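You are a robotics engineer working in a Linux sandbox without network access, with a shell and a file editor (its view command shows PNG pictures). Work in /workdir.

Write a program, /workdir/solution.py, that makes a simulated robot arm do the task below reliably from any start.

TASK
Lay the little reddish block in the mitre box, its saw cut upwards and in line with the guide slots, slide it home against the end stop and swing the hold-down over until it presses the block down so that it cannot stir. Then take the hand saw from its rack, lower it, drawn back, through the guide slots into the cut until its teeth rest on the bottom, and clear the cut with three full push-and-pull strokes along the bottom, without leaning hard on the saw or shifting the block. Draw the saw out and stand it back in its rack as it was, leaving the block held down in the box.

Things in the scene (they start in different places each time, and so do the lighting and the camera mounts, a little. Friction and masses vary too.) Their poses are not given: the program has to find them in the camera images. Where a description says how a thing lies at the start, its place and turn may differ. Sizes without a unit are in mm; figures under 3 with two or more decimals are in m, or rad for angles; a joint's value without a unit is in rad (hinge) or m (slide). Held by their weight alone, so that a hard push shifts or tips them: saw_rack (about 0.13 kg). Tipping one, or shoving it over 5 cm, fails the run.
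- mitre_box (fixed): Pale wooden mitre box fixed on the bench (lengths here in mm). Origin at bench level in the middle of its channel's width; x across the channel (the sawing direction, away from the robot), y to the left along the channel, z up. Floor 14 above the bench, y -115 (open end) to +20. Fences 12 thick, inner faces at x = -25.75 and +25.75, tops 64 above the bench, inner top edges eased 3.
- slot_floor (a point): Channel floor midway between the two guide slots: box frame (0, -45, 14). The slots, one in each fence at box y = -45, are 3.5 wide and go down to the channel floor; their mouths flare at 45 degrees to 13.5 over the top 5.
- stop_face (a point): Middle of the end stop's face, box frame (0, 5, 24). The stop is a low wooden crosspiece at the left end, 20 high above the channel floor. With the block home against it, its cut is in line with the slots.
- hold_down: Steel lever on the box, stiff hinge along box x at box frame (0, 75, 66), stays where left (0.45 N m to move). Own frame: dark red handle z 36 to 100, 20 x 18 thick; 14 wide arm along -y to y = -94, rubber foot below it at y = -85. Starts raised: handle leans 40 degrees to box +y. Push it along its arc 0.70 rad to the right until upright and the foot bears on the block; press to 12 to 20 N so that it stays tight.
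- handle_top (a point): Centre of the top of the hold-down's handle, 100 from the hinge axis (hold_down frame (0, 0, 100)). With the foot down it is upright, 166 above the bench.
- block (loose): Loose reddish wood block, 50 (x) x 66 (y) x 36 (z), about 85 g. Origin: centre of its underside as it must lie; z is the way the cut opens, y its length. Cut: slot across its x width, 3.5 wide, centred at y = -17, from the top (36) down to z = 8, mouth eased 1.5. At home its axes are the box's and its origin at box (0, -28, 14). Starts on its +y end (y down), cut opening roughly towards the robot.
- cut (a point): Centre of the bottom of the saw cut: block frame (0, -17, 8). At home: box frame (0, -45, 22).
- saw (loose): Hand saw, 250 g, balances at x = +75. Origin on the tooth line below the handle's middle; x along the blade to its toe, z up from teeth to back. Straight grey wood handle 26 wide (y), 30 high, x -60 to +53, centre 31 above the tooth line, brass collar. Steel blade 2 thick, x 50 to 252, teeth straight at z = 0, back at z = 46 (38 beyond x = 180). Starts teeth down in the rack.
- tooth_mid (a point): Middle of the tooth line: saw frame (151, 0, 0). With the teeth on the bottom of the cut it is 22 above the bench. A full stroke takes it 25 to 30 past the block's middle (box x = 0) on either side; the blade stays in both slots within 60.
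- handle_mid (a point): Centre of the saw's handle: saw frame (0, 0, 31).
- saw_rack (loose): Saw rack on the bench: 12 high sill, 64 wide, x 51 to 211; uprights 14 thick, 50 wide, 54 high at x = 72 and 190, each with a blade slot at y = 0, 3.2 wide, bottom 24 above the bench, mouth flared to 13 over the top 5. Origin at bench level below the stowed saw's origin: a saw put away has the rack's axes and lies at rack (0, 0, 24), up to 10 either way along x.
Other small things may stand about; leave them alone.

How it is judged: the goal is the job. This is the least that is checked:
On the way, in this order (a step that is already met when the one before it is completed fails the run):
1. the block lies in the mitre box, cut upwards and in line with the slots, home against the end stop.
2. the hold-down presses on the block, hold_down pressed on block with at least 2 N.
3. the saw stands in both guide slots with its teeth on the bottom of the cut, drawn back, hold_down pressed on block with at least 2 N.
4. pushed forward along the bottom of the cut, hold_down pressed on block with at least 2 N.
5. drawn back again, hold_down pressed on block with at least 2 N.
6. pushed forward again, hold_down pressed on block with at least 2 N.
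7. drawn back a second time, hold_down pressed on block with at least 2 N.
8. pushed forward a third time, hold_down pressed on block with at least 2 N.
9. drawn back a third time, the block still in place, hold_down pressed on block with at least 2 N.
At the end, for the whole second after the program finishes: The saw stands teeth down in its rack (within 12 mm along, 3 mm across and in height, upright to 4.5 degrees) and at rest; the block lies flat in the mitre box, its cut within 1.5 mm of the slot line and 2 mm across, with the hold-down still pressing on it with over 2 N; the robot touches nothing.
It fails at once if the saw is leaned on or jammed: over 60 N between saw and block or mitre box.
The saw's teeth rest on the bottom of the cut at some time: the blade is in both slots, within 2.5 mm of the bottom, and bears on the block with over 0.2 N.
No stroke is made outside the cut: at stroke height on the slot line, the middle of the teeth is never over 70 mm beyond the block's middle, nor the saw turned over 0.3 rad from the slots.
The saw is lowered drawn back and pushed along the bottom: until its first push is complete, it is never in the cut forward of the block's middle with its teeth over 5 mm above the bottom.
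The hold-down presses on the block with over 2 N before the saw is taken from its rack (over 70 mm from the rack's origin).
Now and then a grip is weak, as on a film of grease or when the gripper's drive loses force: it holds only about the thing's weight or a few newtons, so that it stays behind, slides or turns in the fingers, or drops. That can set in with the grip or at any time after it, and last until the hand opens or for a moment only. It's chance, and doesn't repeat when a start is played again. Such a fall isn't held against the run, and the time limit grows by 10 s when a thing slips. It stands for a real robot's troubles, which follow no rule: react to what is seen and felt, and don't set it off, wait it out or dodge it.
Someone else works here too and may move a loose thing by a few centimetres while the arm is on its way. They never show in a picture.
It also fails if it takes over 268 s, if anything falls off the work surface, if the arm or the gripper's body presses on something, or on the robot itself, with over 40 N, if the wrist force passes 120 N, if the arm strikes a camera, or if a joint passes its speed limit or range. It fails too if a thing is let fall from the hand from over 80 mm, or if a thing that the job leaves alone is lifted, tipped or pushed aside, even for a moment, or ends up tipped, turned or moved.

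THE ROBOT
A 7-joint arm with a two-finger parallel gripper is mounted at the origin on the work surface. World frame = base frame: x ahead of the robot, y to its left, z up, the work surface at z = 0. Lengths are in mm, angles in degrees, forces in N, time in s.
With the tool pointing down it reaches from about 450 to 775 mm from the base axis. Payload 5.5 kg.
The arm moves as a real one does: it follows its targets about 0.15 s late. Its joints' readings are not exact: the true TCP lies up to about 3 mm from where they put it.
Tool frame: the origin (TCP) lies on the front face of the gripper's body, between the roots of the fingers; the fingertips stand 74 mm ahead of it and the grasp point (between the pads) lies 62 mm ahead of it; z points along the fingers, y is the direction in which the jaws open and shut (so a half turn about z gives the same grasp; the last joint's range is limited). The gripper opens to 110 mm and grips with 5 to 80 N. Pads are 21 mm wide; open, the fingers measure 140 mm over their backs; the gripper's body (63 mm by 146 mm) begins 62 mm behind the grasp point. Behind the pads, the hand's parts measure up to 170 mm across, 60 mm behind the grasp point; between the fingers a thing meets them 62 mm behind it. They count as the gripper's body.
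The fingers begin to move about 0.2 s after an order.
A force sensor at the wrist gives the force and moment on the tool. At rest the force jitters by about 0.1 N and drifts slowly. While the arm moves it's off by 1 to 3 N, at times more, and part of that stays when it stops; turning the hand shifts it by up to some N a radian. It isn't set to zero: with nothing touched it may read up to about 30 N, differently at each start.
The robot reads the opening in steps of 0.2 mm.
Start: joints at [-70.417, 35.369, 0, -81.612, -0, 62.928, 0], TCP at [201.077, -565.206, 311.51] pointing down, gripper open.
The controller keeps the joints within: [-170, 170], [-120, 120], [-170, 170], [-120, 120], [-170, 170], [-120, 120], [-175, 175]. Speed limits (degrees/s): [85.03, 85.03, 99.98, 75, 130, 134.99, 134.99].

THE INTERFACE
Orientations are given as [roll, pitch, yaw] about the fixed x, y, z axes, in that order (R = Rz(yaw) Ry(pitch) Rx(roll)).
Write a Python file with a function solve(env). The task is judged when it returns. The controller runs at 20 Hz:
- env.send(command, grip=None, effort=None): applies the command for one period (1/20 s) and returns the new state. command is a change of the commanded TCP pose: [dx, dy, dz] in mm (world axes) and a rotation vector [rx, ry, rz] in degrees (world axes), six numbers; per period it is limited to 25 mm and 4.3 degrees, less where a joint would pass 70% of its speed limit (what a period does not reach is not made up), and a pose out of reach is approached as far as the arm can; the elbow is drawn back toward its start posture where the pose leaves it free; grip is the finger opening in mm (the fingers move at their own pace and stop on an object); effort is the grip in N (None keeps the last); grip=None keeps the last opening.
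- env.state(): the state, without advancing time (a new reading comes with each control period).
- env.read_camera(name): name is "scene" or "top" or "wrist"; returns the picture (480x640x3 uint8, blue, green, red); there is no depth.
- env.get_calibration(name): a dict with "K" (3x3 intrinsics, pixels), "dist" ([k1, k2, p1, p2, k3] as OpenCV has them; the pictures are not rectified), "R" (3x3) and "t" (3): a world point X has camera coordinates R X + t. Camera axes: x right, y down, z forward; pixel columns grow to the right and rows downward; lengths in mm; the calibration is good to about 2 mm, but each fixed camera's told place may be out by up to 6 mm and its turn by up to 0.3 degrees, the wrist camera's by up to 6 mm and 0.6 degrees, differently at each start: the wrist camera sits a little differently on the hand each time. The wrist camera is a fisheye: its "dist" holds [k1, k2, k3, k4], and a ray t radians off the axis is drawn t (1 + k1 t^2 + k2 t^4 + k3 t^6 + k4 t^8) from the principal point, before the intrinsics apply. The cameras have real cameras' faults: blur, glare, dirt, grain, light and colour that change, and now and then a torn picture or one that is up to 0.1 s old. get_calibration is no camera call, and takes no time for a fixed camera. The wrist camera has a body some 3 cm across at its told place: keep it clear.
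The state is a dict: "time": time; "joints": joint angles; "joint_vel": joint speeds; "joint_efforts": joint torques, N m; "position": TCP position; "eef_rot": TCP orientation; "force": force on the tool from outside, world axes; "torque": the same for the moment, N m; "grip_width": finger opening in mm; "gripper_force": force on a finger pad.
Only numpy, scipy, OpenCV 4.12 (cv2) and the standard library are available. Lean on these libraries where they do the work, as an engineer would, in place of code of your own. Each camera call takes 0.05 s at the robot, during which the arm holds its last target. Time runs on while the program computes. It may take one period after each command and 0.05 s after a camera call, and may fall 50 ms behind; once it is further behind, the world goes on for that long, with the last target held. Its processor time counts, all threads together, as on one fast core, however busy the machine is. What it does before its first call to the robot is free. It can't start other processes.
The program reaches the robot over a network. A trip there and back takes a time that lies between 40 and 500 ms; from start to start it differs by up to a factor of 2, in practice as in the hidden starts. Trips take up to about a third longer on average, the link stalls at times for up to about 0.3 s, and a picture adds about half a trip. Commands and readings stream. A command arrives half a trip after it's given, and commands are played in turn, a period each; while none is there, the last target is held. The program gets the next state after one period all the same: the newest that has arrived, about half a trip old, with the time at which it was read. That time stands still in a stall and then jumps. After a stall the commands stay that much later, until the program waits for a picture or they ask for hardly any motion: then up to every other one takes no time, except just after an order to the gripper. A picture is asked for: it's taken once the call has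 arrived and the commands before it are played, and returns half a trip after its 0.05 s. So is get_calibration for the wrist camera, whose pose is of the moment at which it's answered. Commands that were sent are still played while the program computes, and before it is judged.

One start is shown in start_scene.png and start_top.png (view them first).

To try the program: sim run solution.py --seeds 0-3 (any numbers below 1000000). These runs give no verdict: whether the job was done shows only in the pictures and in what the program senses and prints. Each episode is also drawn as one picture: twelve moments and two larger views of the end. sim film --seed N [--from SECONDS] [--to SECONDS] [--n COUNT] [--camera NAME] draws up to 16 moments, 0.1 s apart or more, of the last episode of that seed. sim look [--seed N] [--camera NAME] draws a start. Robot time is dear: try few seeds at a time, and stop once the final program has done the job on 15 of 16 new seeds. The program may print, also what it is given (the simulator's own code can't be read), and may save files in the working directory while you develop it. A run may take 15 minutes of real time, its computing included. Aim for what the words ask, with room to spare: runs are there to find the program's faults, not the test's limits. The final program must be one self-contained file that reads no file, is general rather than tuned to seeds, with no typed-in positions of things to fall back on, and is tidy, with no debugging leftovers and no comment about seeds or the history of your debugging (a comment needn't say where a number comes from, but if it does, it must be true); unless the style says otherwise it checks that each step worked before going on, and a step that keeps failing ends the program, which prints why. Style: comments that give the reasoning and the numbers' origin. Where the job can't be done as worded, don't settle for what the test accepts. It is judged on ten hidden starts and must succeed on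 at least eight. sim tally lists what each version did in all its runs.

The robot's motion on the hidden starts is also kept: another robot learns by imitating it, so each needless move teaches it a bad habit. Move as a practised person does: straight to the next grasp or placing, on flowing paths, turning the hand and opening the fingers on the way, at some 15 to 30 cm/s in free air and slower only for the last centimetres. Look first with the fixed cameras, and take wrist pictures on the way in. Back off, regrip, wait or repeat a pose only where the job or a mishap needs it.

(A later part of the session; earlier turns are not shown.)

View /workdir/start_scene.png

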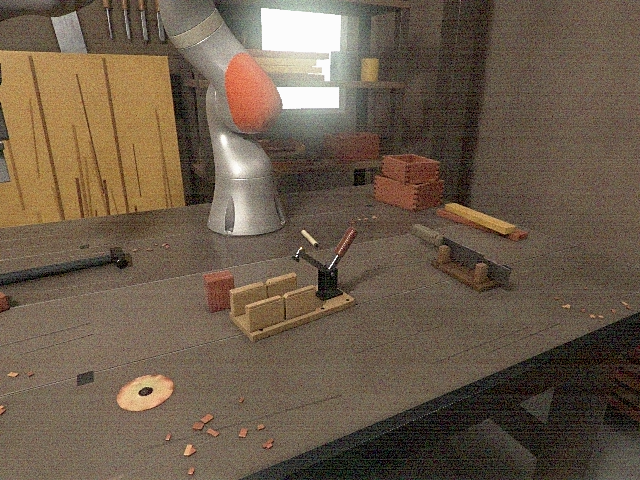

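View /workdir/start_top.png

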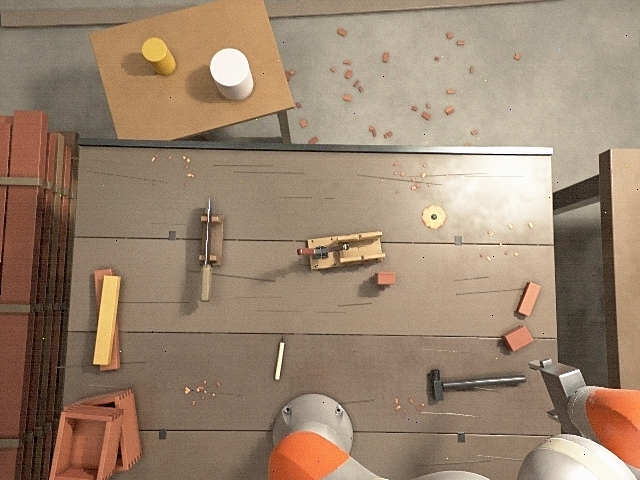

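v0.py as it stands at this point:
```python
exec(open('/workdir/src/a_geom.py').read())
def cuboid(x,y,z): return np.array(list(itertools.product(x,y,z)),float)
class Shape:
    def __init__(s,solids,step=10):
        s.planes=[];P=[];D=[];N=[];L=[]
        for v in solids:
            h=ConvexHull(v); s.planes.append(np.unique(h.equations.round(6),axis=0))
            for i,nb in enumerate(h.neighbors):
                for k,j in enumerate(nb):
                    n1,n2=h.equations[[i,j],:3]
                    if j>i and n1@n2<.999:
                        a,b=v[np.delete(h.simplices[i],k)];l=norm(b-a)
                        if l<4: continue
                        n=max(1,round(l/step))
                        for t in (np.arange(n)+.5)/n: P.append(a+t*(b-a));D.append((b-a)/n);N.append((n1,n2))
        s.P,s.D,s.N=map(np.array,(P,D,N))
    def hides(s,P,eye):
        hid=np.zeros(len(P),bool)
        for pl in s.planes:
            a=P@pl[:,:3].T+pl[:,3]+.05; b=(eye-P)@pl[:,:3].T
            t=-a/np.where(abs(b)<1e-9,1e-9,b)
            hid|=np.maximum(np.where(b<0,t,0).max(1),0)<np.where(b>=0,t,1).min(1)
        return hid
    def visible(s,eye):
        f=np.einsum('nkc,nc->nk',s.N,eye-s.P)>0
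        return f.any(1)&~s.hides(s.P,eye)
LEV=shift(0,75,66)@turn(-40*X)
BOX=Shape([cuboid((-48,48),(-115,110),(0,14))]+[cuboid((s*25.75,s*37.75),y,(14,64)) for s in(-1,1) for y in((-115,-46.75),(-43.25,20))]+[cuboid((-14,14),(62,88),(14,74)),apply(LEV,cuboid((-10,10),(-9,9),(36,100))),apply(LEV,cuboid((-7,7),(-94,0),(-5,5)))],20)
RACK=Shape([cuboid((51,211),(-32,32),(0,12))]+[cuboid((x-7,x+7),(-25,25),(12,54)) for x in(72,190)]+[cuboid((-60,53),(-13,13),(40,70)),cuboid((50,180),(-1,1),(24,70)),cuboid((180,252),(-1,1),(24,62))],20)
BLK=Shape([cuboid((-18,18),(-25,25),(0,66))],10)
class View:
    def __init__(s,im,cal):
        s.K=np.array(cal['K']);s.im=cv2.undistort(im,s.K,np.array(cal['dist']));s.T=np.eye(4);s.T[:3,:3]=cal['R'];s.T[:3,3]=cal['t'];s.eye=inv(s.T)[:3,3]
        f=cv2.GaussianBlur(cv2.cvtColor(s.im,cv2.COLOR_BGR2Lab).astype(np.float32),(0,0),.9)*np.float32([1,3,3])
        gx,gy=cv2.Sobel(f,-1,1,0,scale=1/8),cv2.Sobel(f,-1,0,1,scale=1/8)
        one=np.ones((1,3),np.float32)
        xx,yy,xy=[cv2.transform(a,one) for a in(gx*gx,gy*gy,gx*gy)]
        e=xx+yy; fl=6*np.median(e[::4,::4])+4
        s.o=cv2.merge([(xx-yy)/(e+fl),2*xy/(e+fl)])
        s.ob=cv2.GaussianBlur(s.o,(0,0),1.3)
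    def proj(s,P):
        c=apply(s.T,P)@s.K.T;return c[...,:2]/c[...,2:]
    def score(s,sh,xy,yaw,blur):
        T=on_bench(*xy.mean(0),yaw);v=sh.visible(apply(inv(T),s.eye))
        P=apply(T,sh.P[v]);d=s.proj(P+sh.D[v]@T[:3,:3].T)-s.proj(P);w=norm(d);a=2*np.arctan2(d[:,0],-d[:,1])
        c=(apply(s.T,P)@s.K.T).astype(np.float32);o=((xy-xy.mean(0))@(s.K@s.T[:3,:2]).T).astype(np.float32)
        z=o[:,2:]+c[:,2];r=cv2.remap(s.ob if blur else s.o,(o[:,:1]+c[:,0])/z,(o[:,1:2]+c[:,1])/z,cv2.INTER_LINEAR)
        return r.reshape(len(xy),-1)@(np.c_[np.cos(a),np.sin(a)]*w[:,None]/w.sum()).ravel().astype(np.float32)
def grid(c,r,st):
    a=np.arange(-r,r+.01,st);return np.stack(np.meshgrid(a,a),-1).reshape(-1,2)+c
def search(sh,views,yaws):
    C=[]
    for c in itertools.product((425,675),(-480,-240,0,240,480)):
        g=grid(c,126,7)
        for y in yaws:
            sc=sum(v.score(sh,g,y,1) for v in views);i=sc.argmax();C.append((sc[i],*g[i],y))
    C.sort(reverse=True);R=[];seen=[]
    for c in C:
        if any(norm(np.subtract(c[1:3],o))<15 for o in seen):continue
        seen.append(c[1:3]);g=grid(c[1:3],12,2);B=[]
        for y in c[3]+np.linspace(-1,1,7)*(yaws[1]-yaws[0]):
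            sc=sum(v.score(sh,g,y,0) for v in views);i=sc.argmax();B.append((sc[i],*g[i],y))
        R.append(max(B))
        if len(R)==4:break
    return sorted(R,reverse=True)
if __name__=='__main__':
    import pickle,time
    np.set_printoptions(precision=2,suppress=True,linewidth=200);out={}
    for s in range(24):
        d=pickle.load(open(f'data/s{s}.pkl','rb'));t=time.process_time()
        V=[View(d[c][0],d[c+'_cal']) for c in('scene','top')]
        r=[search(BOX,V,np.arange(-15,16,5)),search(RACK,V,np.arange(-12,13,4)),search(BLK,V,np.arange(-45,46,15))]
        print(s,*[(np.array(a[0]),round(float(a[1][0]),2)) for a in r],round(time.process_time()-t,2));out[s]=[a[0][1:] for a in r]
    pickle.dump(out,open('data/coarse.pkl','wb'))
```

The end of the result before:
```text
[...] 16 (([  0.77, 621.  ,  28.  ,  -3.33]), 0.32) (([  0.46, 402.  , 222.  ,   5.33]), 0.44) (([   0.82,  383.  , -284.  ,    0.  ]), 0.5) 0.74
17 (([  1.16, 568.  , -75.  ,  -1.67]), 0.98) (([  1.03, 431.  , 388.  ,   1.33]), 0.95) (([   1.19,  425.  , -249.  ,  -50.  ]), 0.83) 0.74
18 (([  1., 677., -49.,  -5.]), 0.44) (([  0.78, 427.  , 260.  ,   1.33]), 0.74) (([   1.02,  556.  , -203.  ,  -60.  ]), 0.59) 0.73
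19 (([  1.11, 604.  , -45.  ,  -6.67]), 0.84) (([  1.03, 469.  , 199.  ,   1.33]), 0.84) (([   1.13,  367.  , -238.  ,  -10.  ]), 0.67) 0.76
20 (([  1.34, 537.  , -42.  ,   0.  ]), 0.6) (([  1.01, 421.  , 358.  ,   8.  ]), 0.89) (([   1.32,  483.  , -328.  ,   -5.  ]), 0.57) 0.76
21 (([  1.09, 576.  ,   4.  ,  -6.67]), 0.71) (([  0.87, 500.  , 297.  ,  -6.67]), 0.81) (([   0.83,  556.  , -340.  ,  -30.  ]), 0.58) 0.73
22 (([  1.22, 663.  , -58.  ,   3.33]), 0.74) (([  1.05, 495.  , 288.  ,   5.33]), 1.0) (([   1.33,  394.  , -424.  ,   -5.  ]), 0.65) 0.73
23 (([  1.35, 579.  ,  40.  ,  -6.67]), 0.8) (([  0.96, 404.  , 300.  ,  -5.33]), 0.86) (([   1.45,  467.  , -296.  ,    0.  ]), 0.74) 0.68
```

```bash
cd /workdir; cat > src/b_arm.py <<'E'

# ---------------------------------------------------------------- the arm

PERIOD = 0.05
GRASP = 62.0  # from the TCP to the grasp point
# Link lengths of a KUKA iiwa 14; the last one makes the model agree with the reported TCP.
LINKS = (360.0, 0.0, 420.0, 0.0, 400.0, 0.0, 209.5)
AXES = np.array([Z, Y, Z, -Y, Z, Y, Z])
JOINT_RANGE = np.array([170, 120, 170, 120, 170, 120, 175.0])
JOINT_SPEED = np.array([85, 85, 100, 75, 130, 135, 135.0])


def kinematics(q):
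    """TCP pose, and its Jacobian in mm and degrees per degree."""
    T, origins, axes = np.eye(4), [], []
    for angle, axis, link in zip(q, AXES, LINKS):
        origins.append(T[:3, 3])
        axes.append(T[:3, :3] @ axis)
        T = T @ turn(angle * axis) @ shift(z=link)
    linear = np.radians(np.cross(axes, T[:3, 3] - origins))
    return T, np.hstack([linear, axes]).T


def joints_for(T, q, steps=8):
    """Joints near q that give pose T, with the elbow drawn upright as the controller does."""
    for _ in range(steps):
        now, J = kinematics(q)
        pseudo = J.T @ np.linalg.inv(J @ J.T + 1e-3 * np.eye(6))
        elbow = -0.3 * q[2] * np.eye(7)[2]
        dq = pseudo @ difference(T, now) + elbow - pseudo @ J @ elbow
        q = q + dq * min(1.0, 30.0 / (np.abs(dq).max() + 1e-9))
    return q

E
cat > ex1.py <<'E'
exec(open('/workdir/v0.py').read().split("if __name__")[0]); exec(open('/workdir/src/b_arm.py').read())
import pickle
def pose(s):
    T=shift(*s['position']);T[:3,:3]=Rotation.from_euler('xyz',s['eef_rot'],degrees=True).as_matrix();return T
DOWN=turn(180*Y)
def solve(env):
    np.set_printoptions(precision=2,suppress=True,linewidth=200)
    D={'pics':[],'log':[]}
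    for c in('scene','top'): D[c]=env.read_camera(c);D[c+'_cal']=env.get_calibration(c)
    D['wrist_cal']=env.get_calibration('wrist');D['s0']=env.state()
    V=[View(D[c],D[c+'_cal']) for c in('scene','top')]
    box,rack,blk=[on_bench(*search(s,V,y)[0][1:]) for s,y in((BOX,np.arange(-15,16,5)),(RACK,np.arange(-12,13,4)),(BLK,np.arange(-75,76,15)))]
    D['poses']=box,rack,blk
    S={'cmd':pose(env.state())}
    def send(T,**k):
        s=env.send(difference(T,S['cmd']),**k);S['cmd']=T;D['log'].append((T,s));return s
    def go(T,v=170,**k):
        A=S['cmd'];d=difference(T,A);n=int(max(norm(d[:3])/v,norm(d[3:])/35,.5)*20)
        for i in range(1,n+1): send(moved(A,d*(1-np.cos(np.pi*i/n))/2),**k)
        for i in range(10): s=send(T)
    def pic(tag):
        im=env.read_camera('wrist');s=env.state();D['pics'].append((tag,im,s))
        print(tag,s['time'],difference(pose(s),S['cmd']),s['joints'],s['force'],s['torque'],s['grip_width'],abs(difference(kinematics(s['joints'])[0],pose(s))).max().round(2))
    def at(F,x,y,z,yaw=0,pitch=0,back=0,roll=0): return F@shift(x,y,z)@turn(yaw*Z)@turn(-pitch*Y)@turn(roll*X)@DOWN@shift(z=-GRASP-back)
    pic('start')
    go(at(blk,0,0,40,0,35,130));pic('blk')
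    go(at(blk,0,0,40,0,35,60),grip=80);pic('blk')
    go(at(blk,0,0,200,0,0,0));pic('blk')
    go(at(box,0,-80,60,0,0,150,30),grip=66);pic('box')
    go(at(box,0,-40,210,-90,0,0));pic('box')
    go(at(box,0,-60,130,-90,0,0),grip=90);pic('box')
    go(at(box,0,-60,220,-60,0,0),grip=50);pic('box')
    go(at(box,0,40,70,0,30,150),grip=26);pic('box')
    go(at(box,0,0,210,60,0,0),grip=0);pic('box')
    go(at(rack,100,0,210,0,0,0),grip=110);pic('rack')
    go(at(rack,60,0,50,0,25,90));pic('rack')
    go(at(rack,20,0,110,0,0,0));pic('rack')
    go(at(rack,100,0,50,-80,-30,140));pic('rack')
    go(at(rack,100,0,50,-80,35,140));pic('rack')
    pickle.dump(D,open('data/ex_%d.pkl'%box[0,3],'wb'))
E
python3 - <<'E'
s=open('/workdir/ex1.py').read().split('\n',1)[1]
open('/workdir/run.py','w').write(open('/workdir/src/a_geom.py').read()+open('/workdir/v0.py').read().split('\n',1)[1].split("if __name__")[0]+open('/workdir/src/b_arm.py').read()+s)
E
time sim run run.py --seeds 4; ls data/ex* pics
```

```text
seed 4: ran (36.36 s, 0.71 s of it while the program computed)
  peaks (forces smoothed over 0.04 s; joint_speed as a share of its limit): {'wrist_N': 2.96, 'joint_speed': 0.7}
  printed:
    start 1.825 [ 0.01 -0.02 -0.   -0.   -0.   -0.  ] [-70.42  35.37  -0.   -81.61   0.    62.93   0.  ] [-5.14 -0.63 -1.66] [-0.    0.19 -0.05] 110.568 0.0
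    blk 5.6 [ 6.2  -9.72  2.73  0.5   0.61 -0.42] [   9.96   34.39  -29.81 -119.56  -12.21   -0.89   41.83] [-4.74 -0.28 -1.18] [ 0.54  0.76 -0.07] 110.568 0.0
    blk 6.9333 [ 6.17 -9.71  2.71  0.5   0.61 -0.42] [   3.5    44.28  -25.34 -113.2   -11.55   -5.28   41.77] [-4.59 -0.54 -1.42] [ 0.53  0.76 -0.07] 79.968 0.0
    blk 8.7667 [  1.14  -5.33 -10.39  -1.97  -1.77  -0.4 ] [-25.79  40.96   3.96 -81.89  -4.55  54.92  20.09] [-4.64 -0.57 -1.64] [ 0.03  0.21 -0.01] 79.968 0.0
    box 10.875 [  1.11  -5.33 -10.39  -0.6   -2.01  -1.66] [-38.29  53.    21.91 -70.25  12.85  65.79 -21.93] [-4.12 -1.23 -2.05] [-0.81  0.26  0.05] 66.096 0.0
    box 14.4 [  1.11  -5.4  -10.37  -2.56   0.67  -0.41] [  2.35  44.22  -9.7  -74.78   4.7   61.96  90.18] [-4.98  0.12 -1.59] [ 0.07  0.14 -0.07] 66.096 0.0
    box 15.7583 [  1.11  -5.37 -10.39  -2.56   0.67  -0.41] [ -1.21  50.06  -6.65 -76.95   3.09  53.66  89.72] [-5.15  0.35 -1.15] [ 0.08  0.15 -0.05] 89.964 0.0
    box 17.5333 [  1.12  -5.34 -10.4   -2.55  -0.7   -0.4 ] [ -5.5   42.49   0.36 -75.67  -3.12  60.95  63.32] [-5.13 -0.33 -1.3 ] [ 0.07  0.19 -0.04] 49.98 0.0
    box 20.25 [  1.13  -5.34 -10.38  -0.42  -2.59  -0.54] [  15.95   27.01   -9.94 -115.4   -31.5     7.48   45.7 ] [-4.55 -0.83 -1.21] [0.08 0.92 0.01] 25.908 0.0
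    box 22.9417 [  1.12  -5.34 -10.39   1.88  -1.86  -0.41] [-14.33  44.91  21.59 -76.05 -15.3   60.07 -44.31] [-2.81 -0.25 -1.67] [-0.08  0.14  0.04] 0.408 0.0
    rack 25.6333 [  1.13  -5.34 -10.36  -0.55  -2.59  -0.4 ] [ 27.31  43.55   0.56 -75.38  -2.43  59.06  33.32] [-3.71 -1.09 -1.51] [-0.03  0.21  0.01] 109.956 0.0
    rack 27.2583 [13.22 -6.01 -1.21 -0.27  0.19 -0.61] [  51.7    39.07  -17.94 -104.36  -17.03   20.75   58.97] [-4.21 -0.52 -1.27] [0.03 0.74 0.01] 109.956 0.0
    rack 28.8083 [13.22 -6.03 -1.21 -0.51  0.21 -0.44] [ 29.32  45.58   1.95 -87.63  -2.35  47.27  36.73] [-3.65 -1.36 -1.09] [-0.04  0.11  0.  ] 109.956 0.0
    rack 32.075 [13.2  -6.03 -1.25  0.1   0.69 -0.12] [  3.36  46.36   7.7  -81.89  30.47  55.18  74.57] [-5.35 -0.86 -1.78] [-0.8   0.09  0.05] 109.956 0.0
    rack 34.9667 [13.25 -6.07 -1.23  0.15  0.19 -0.66] [ 48.3   70.01 -16.46 -38.49 -12.65  93.05 125.92] [-5.49  0.11 -1.75] [ 0.89  0.19 -0.12] 109.956 0.0
seed 4 drawn, picture: /workdir/pics/film_27_4.png
1 run
data/ex_642.pkl

pics:
film_27_4.png
look_1.png
look_2.png
look_3.png
m_scene0.png
m_scene1.png
m_top0.png
m_top1.png

real	0m32.209s
user	0m0.035s
sys	0m0.017s
```

```bash
cd /workdir; python3 - <<'E'
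import pickle,cv2,numpy as np
D=pickle.load(open('data/ex_642.pkl','rb'))
ims=[p[1].copy() for p in D['pics']]
for i,m in enumerate(ims): cv2.putText(m,str(i),(5,470),0,.8,(0,255,0),2)
cv2.imwrite('pics/a.png',np.vstack([np.hstack(ims[i:i+3]) for i in (0,3,6)]))
cv2.imwrite('pics/b.png',np.vstack([np.hstack(ims[i:i+3]) for i in (9,12)]))
E
```

View /workdir/pics/a.png

View /workdir/pics/b.png

View /workdir/pics/film_27_4.png

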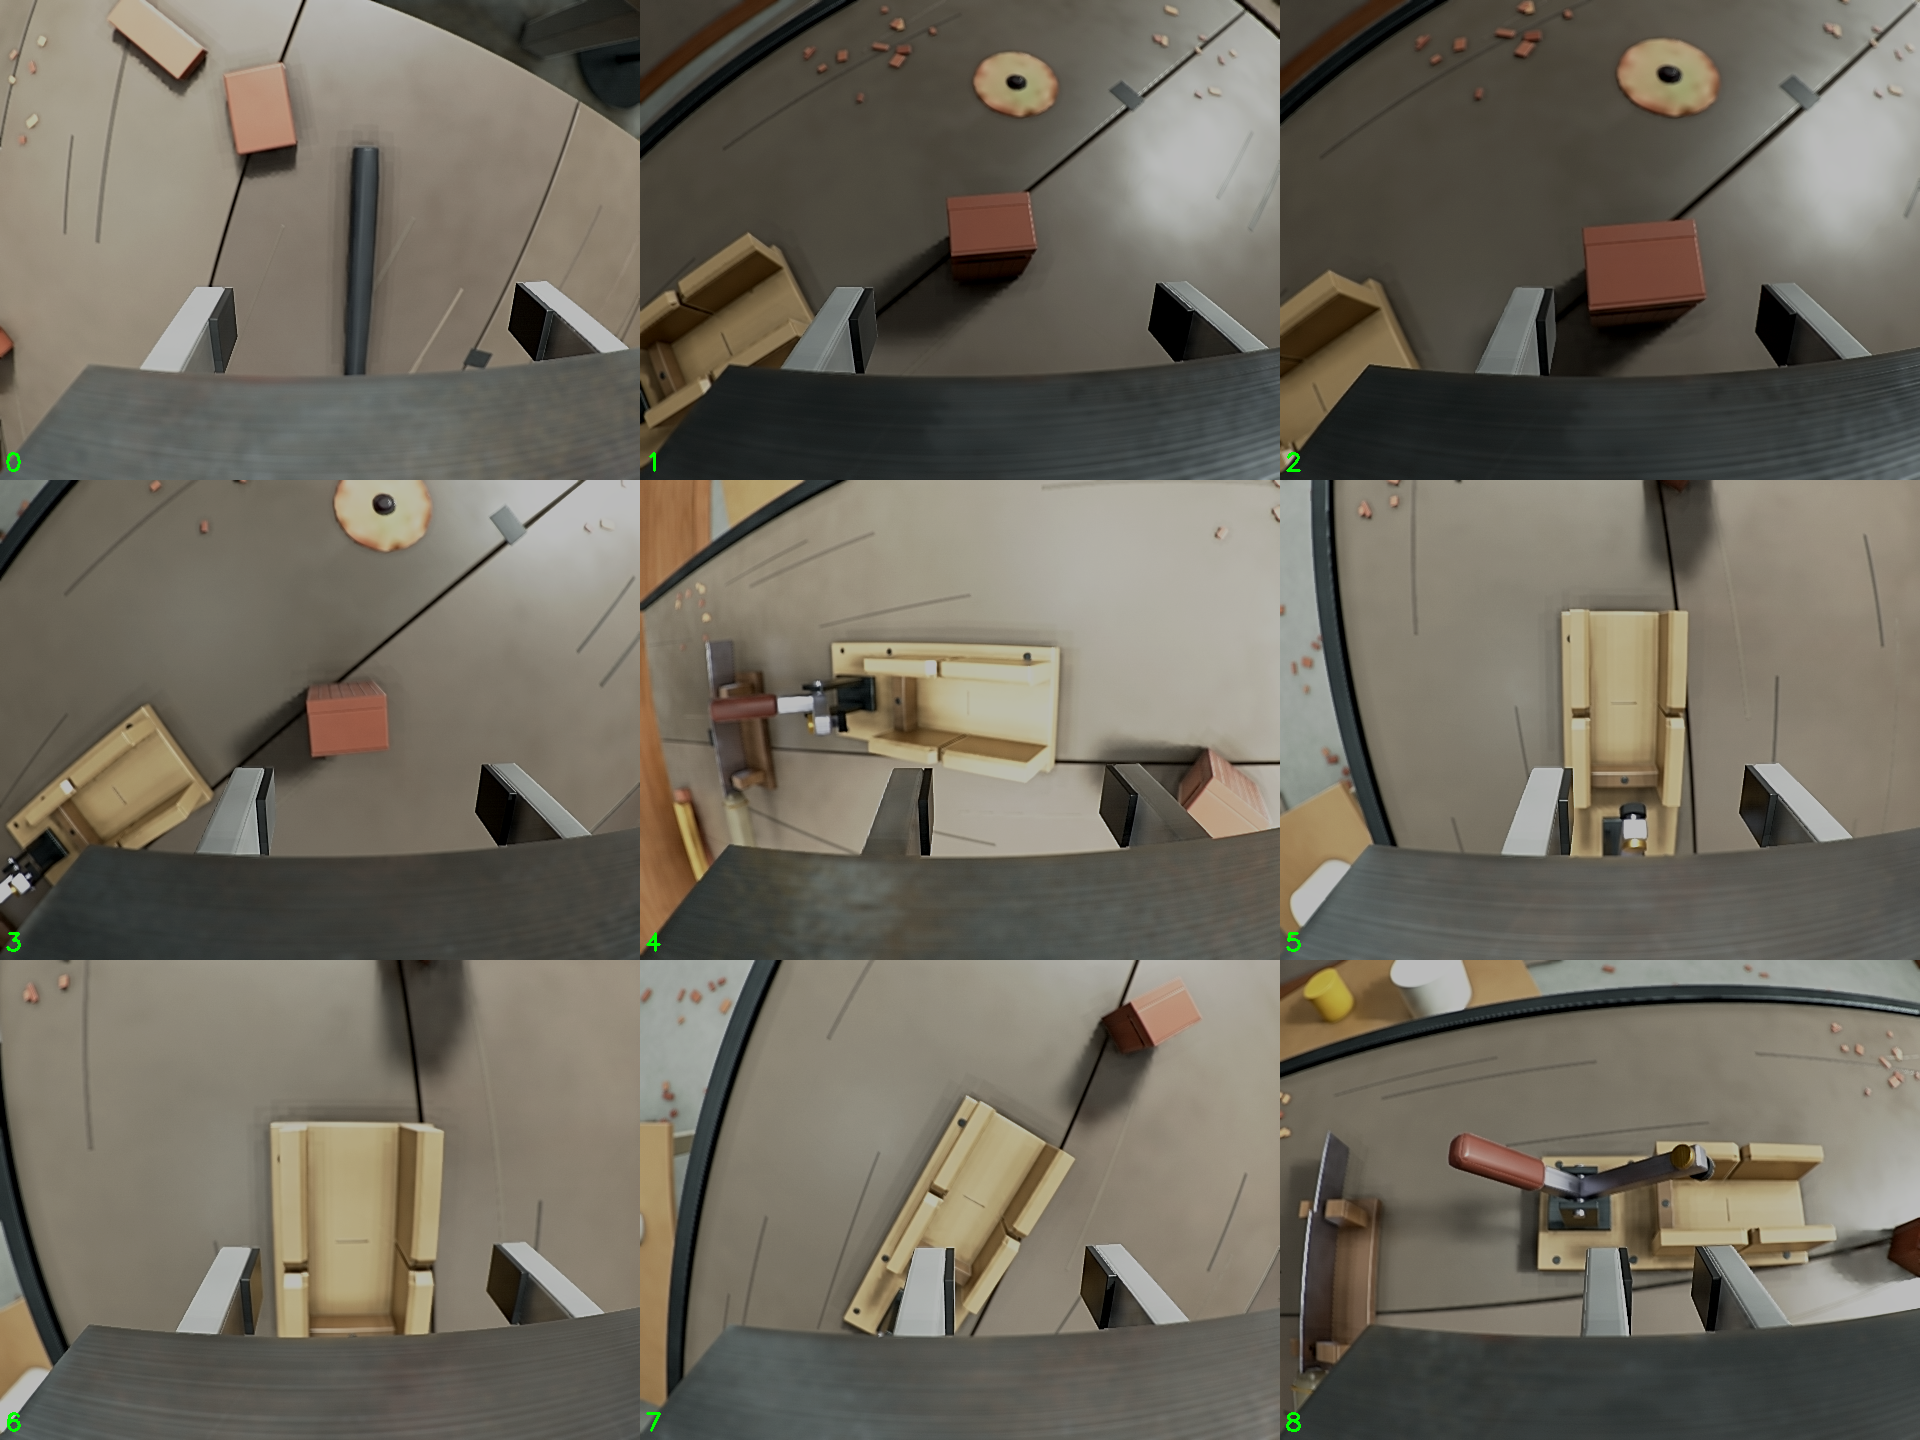

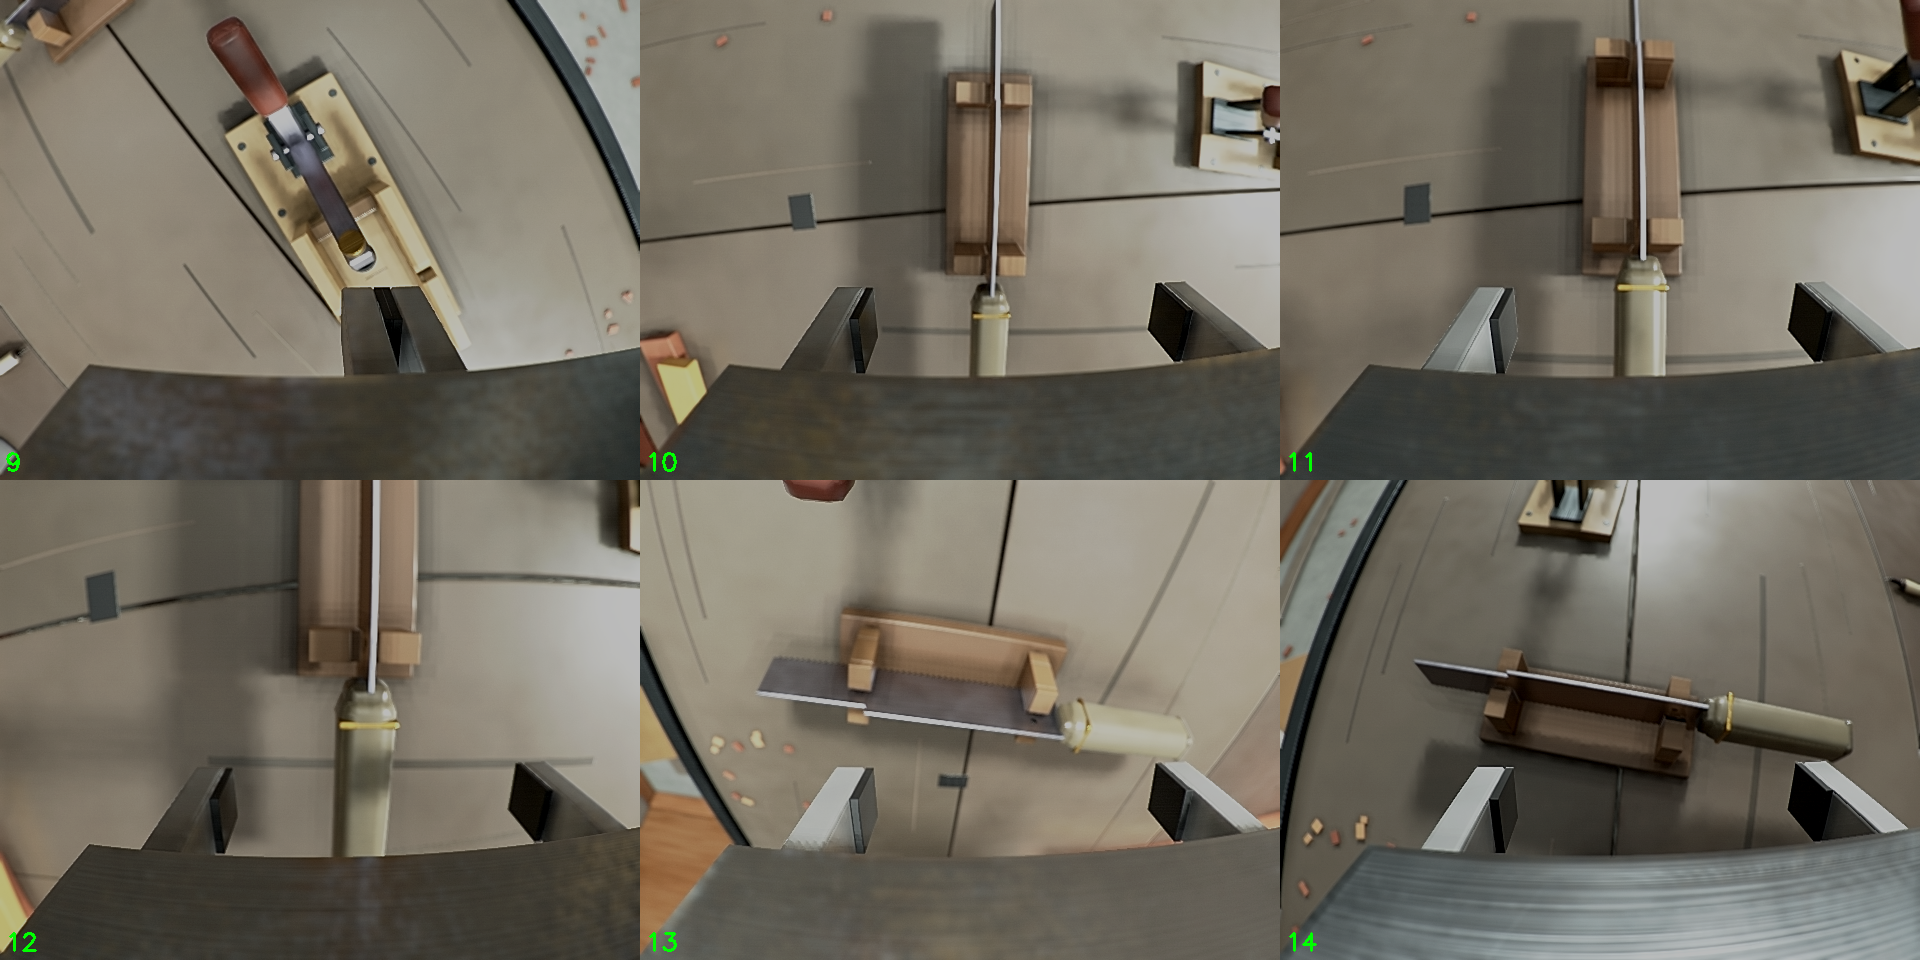

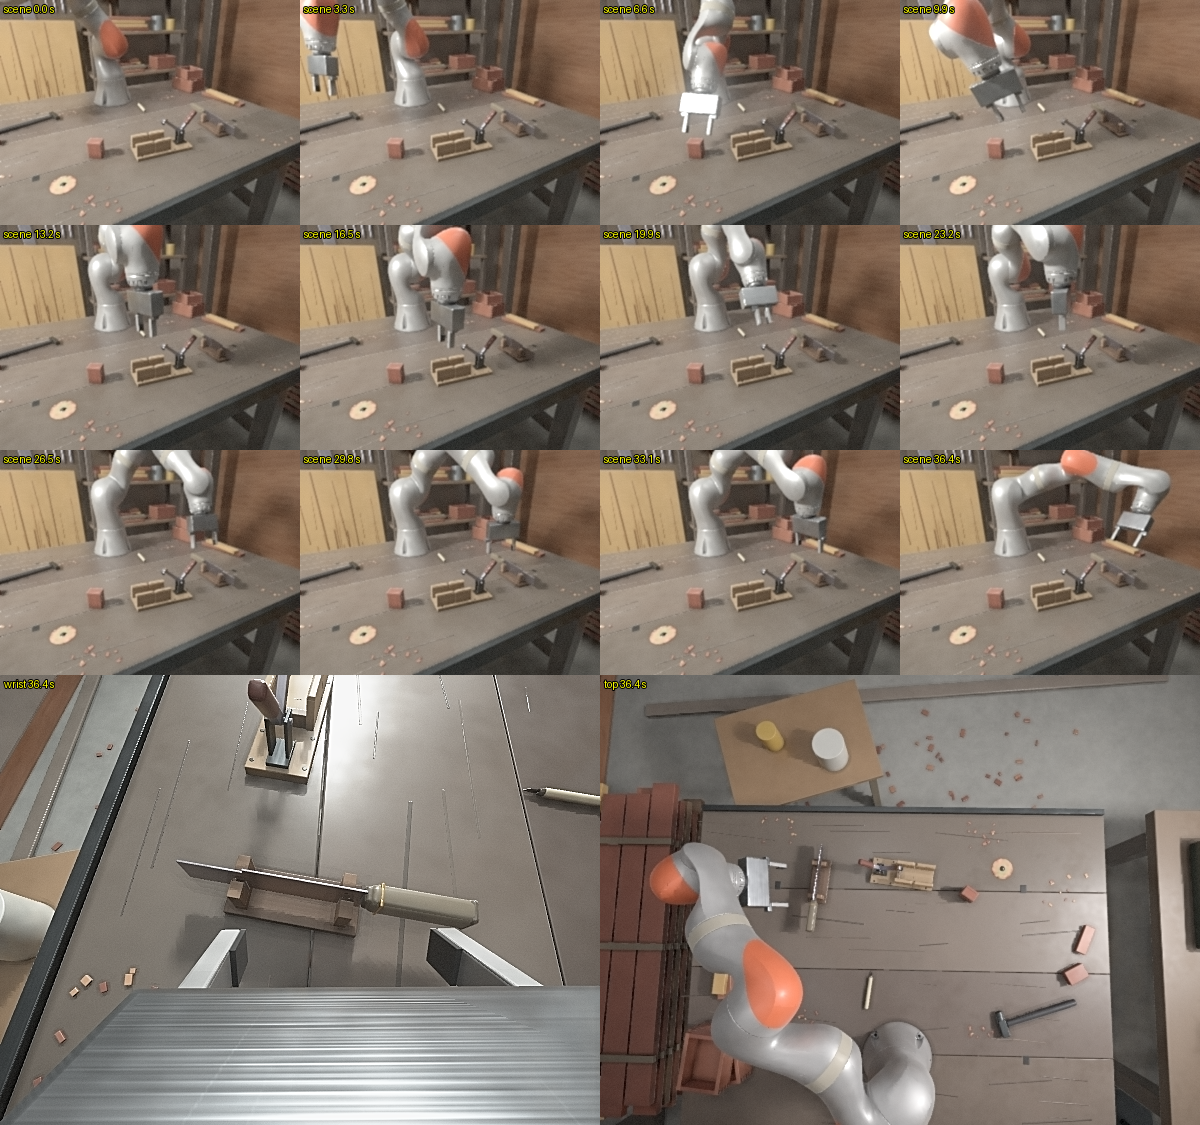

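```bash
cd /workdir; python3 - <<'E'
import pickle,cv2,numpy as np
exec(open('src/a_geom.py').read());exec(open('src/b_arm.py').read())
np.set_printoptions(precision=3,suppress=True,linewidth=200)
D=pickle.load(open('data/ex_642.pkl','rb'))
P=D['pics']
def crop(i,x,y,w=160,h=120): 
    m=P[i][1][y:y+h,x:x+w]; m=(255*(m/255.)**.7).astype(np.uint8)
    return cv2.resize(m,(640,480),interpolation=cv2.INTER_CUBIC)
ims=[crop(2,280,200,180,135),crop(4,260,150,220,165),crop(4,60,150,220,165),crop(8,160,160,220,165),crop(8,350,160,220,165),crop(13,390,190,180,135),crop(0,120,270),crop(0,480,265),crop(9,200,60,300,225)]
cv2.imwrite('pics/a.png',np.vstack([np.hstack(ims[i:i+3]) for i in (0,3,6)]))
def pose(s):
    T=shift(*s['position']);T[:3,:3]=Rotation.from_euler('xyz',s['eef_rot'],degrees=True).as_matrix();return T
c=D['wrist_cal'];T=np.eye(4);T[:3,:3]=c['R'];T[:3,3]=c['t'];print(inv(T@pose(D['s0'])))
# null-space law
L=D['log'];q0=np.array(D['s0']['joints']);A=[];B=[]
for (a,s),(b,t) in zip(L,L[1:]):
    if abs(t['time']-s['time']-.05)<1e-3:
        q=(s['joints']+t['joints'])/2;J=kinematics(q)[1];n=np.linalg.svd(J)[2][-1];n*=np.sign(n[2])
        A.append(n*(q0-q));B.append(n@(t['joints']-s['joints']))
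A=np.array(A);B=np.array(B);x=np.linalg.lstsq(A,B,rcond=None)[0];print(x,B.std(),(B-A@x).std())
print(np.c_[A.sum(1),A[:,2],B][::12].T)
E
```

View /workdir/pics/a.png

```text
[[  0.001   0.961   0.277 -69.67 ]
 [ -1.      0.001  -0.     22.037]
 [ -0.     -0.277   0.961 -63.502]
 [  0.      0.      0.      1.   ]]
[-0.001 -0.076  0.028 -0.     0.015  0.006 -0.004] 0.21327551811630385 0.08001897012007904
[[ -0.002   0.642  40.619  -9.89    6.681  14.755  12.394  -1.625   3.836 -27.779  -0.51   25.539  15.496  23.092  22.839   9.486]
 [  0.     -2.152   0.68    2.525 -11.247  -7.715   7.572   4.062  -0.221   2.441 -15.291  -4.008   3.549  -1.162  -2.022   4.288]
 [  0.003  -0.045   0.003   0.311  -0.221  -0.006   0.298   0.019  -0.035  -0.187  -0.639  -0.192   0.035  -0.015   0.218   0.214]]
```

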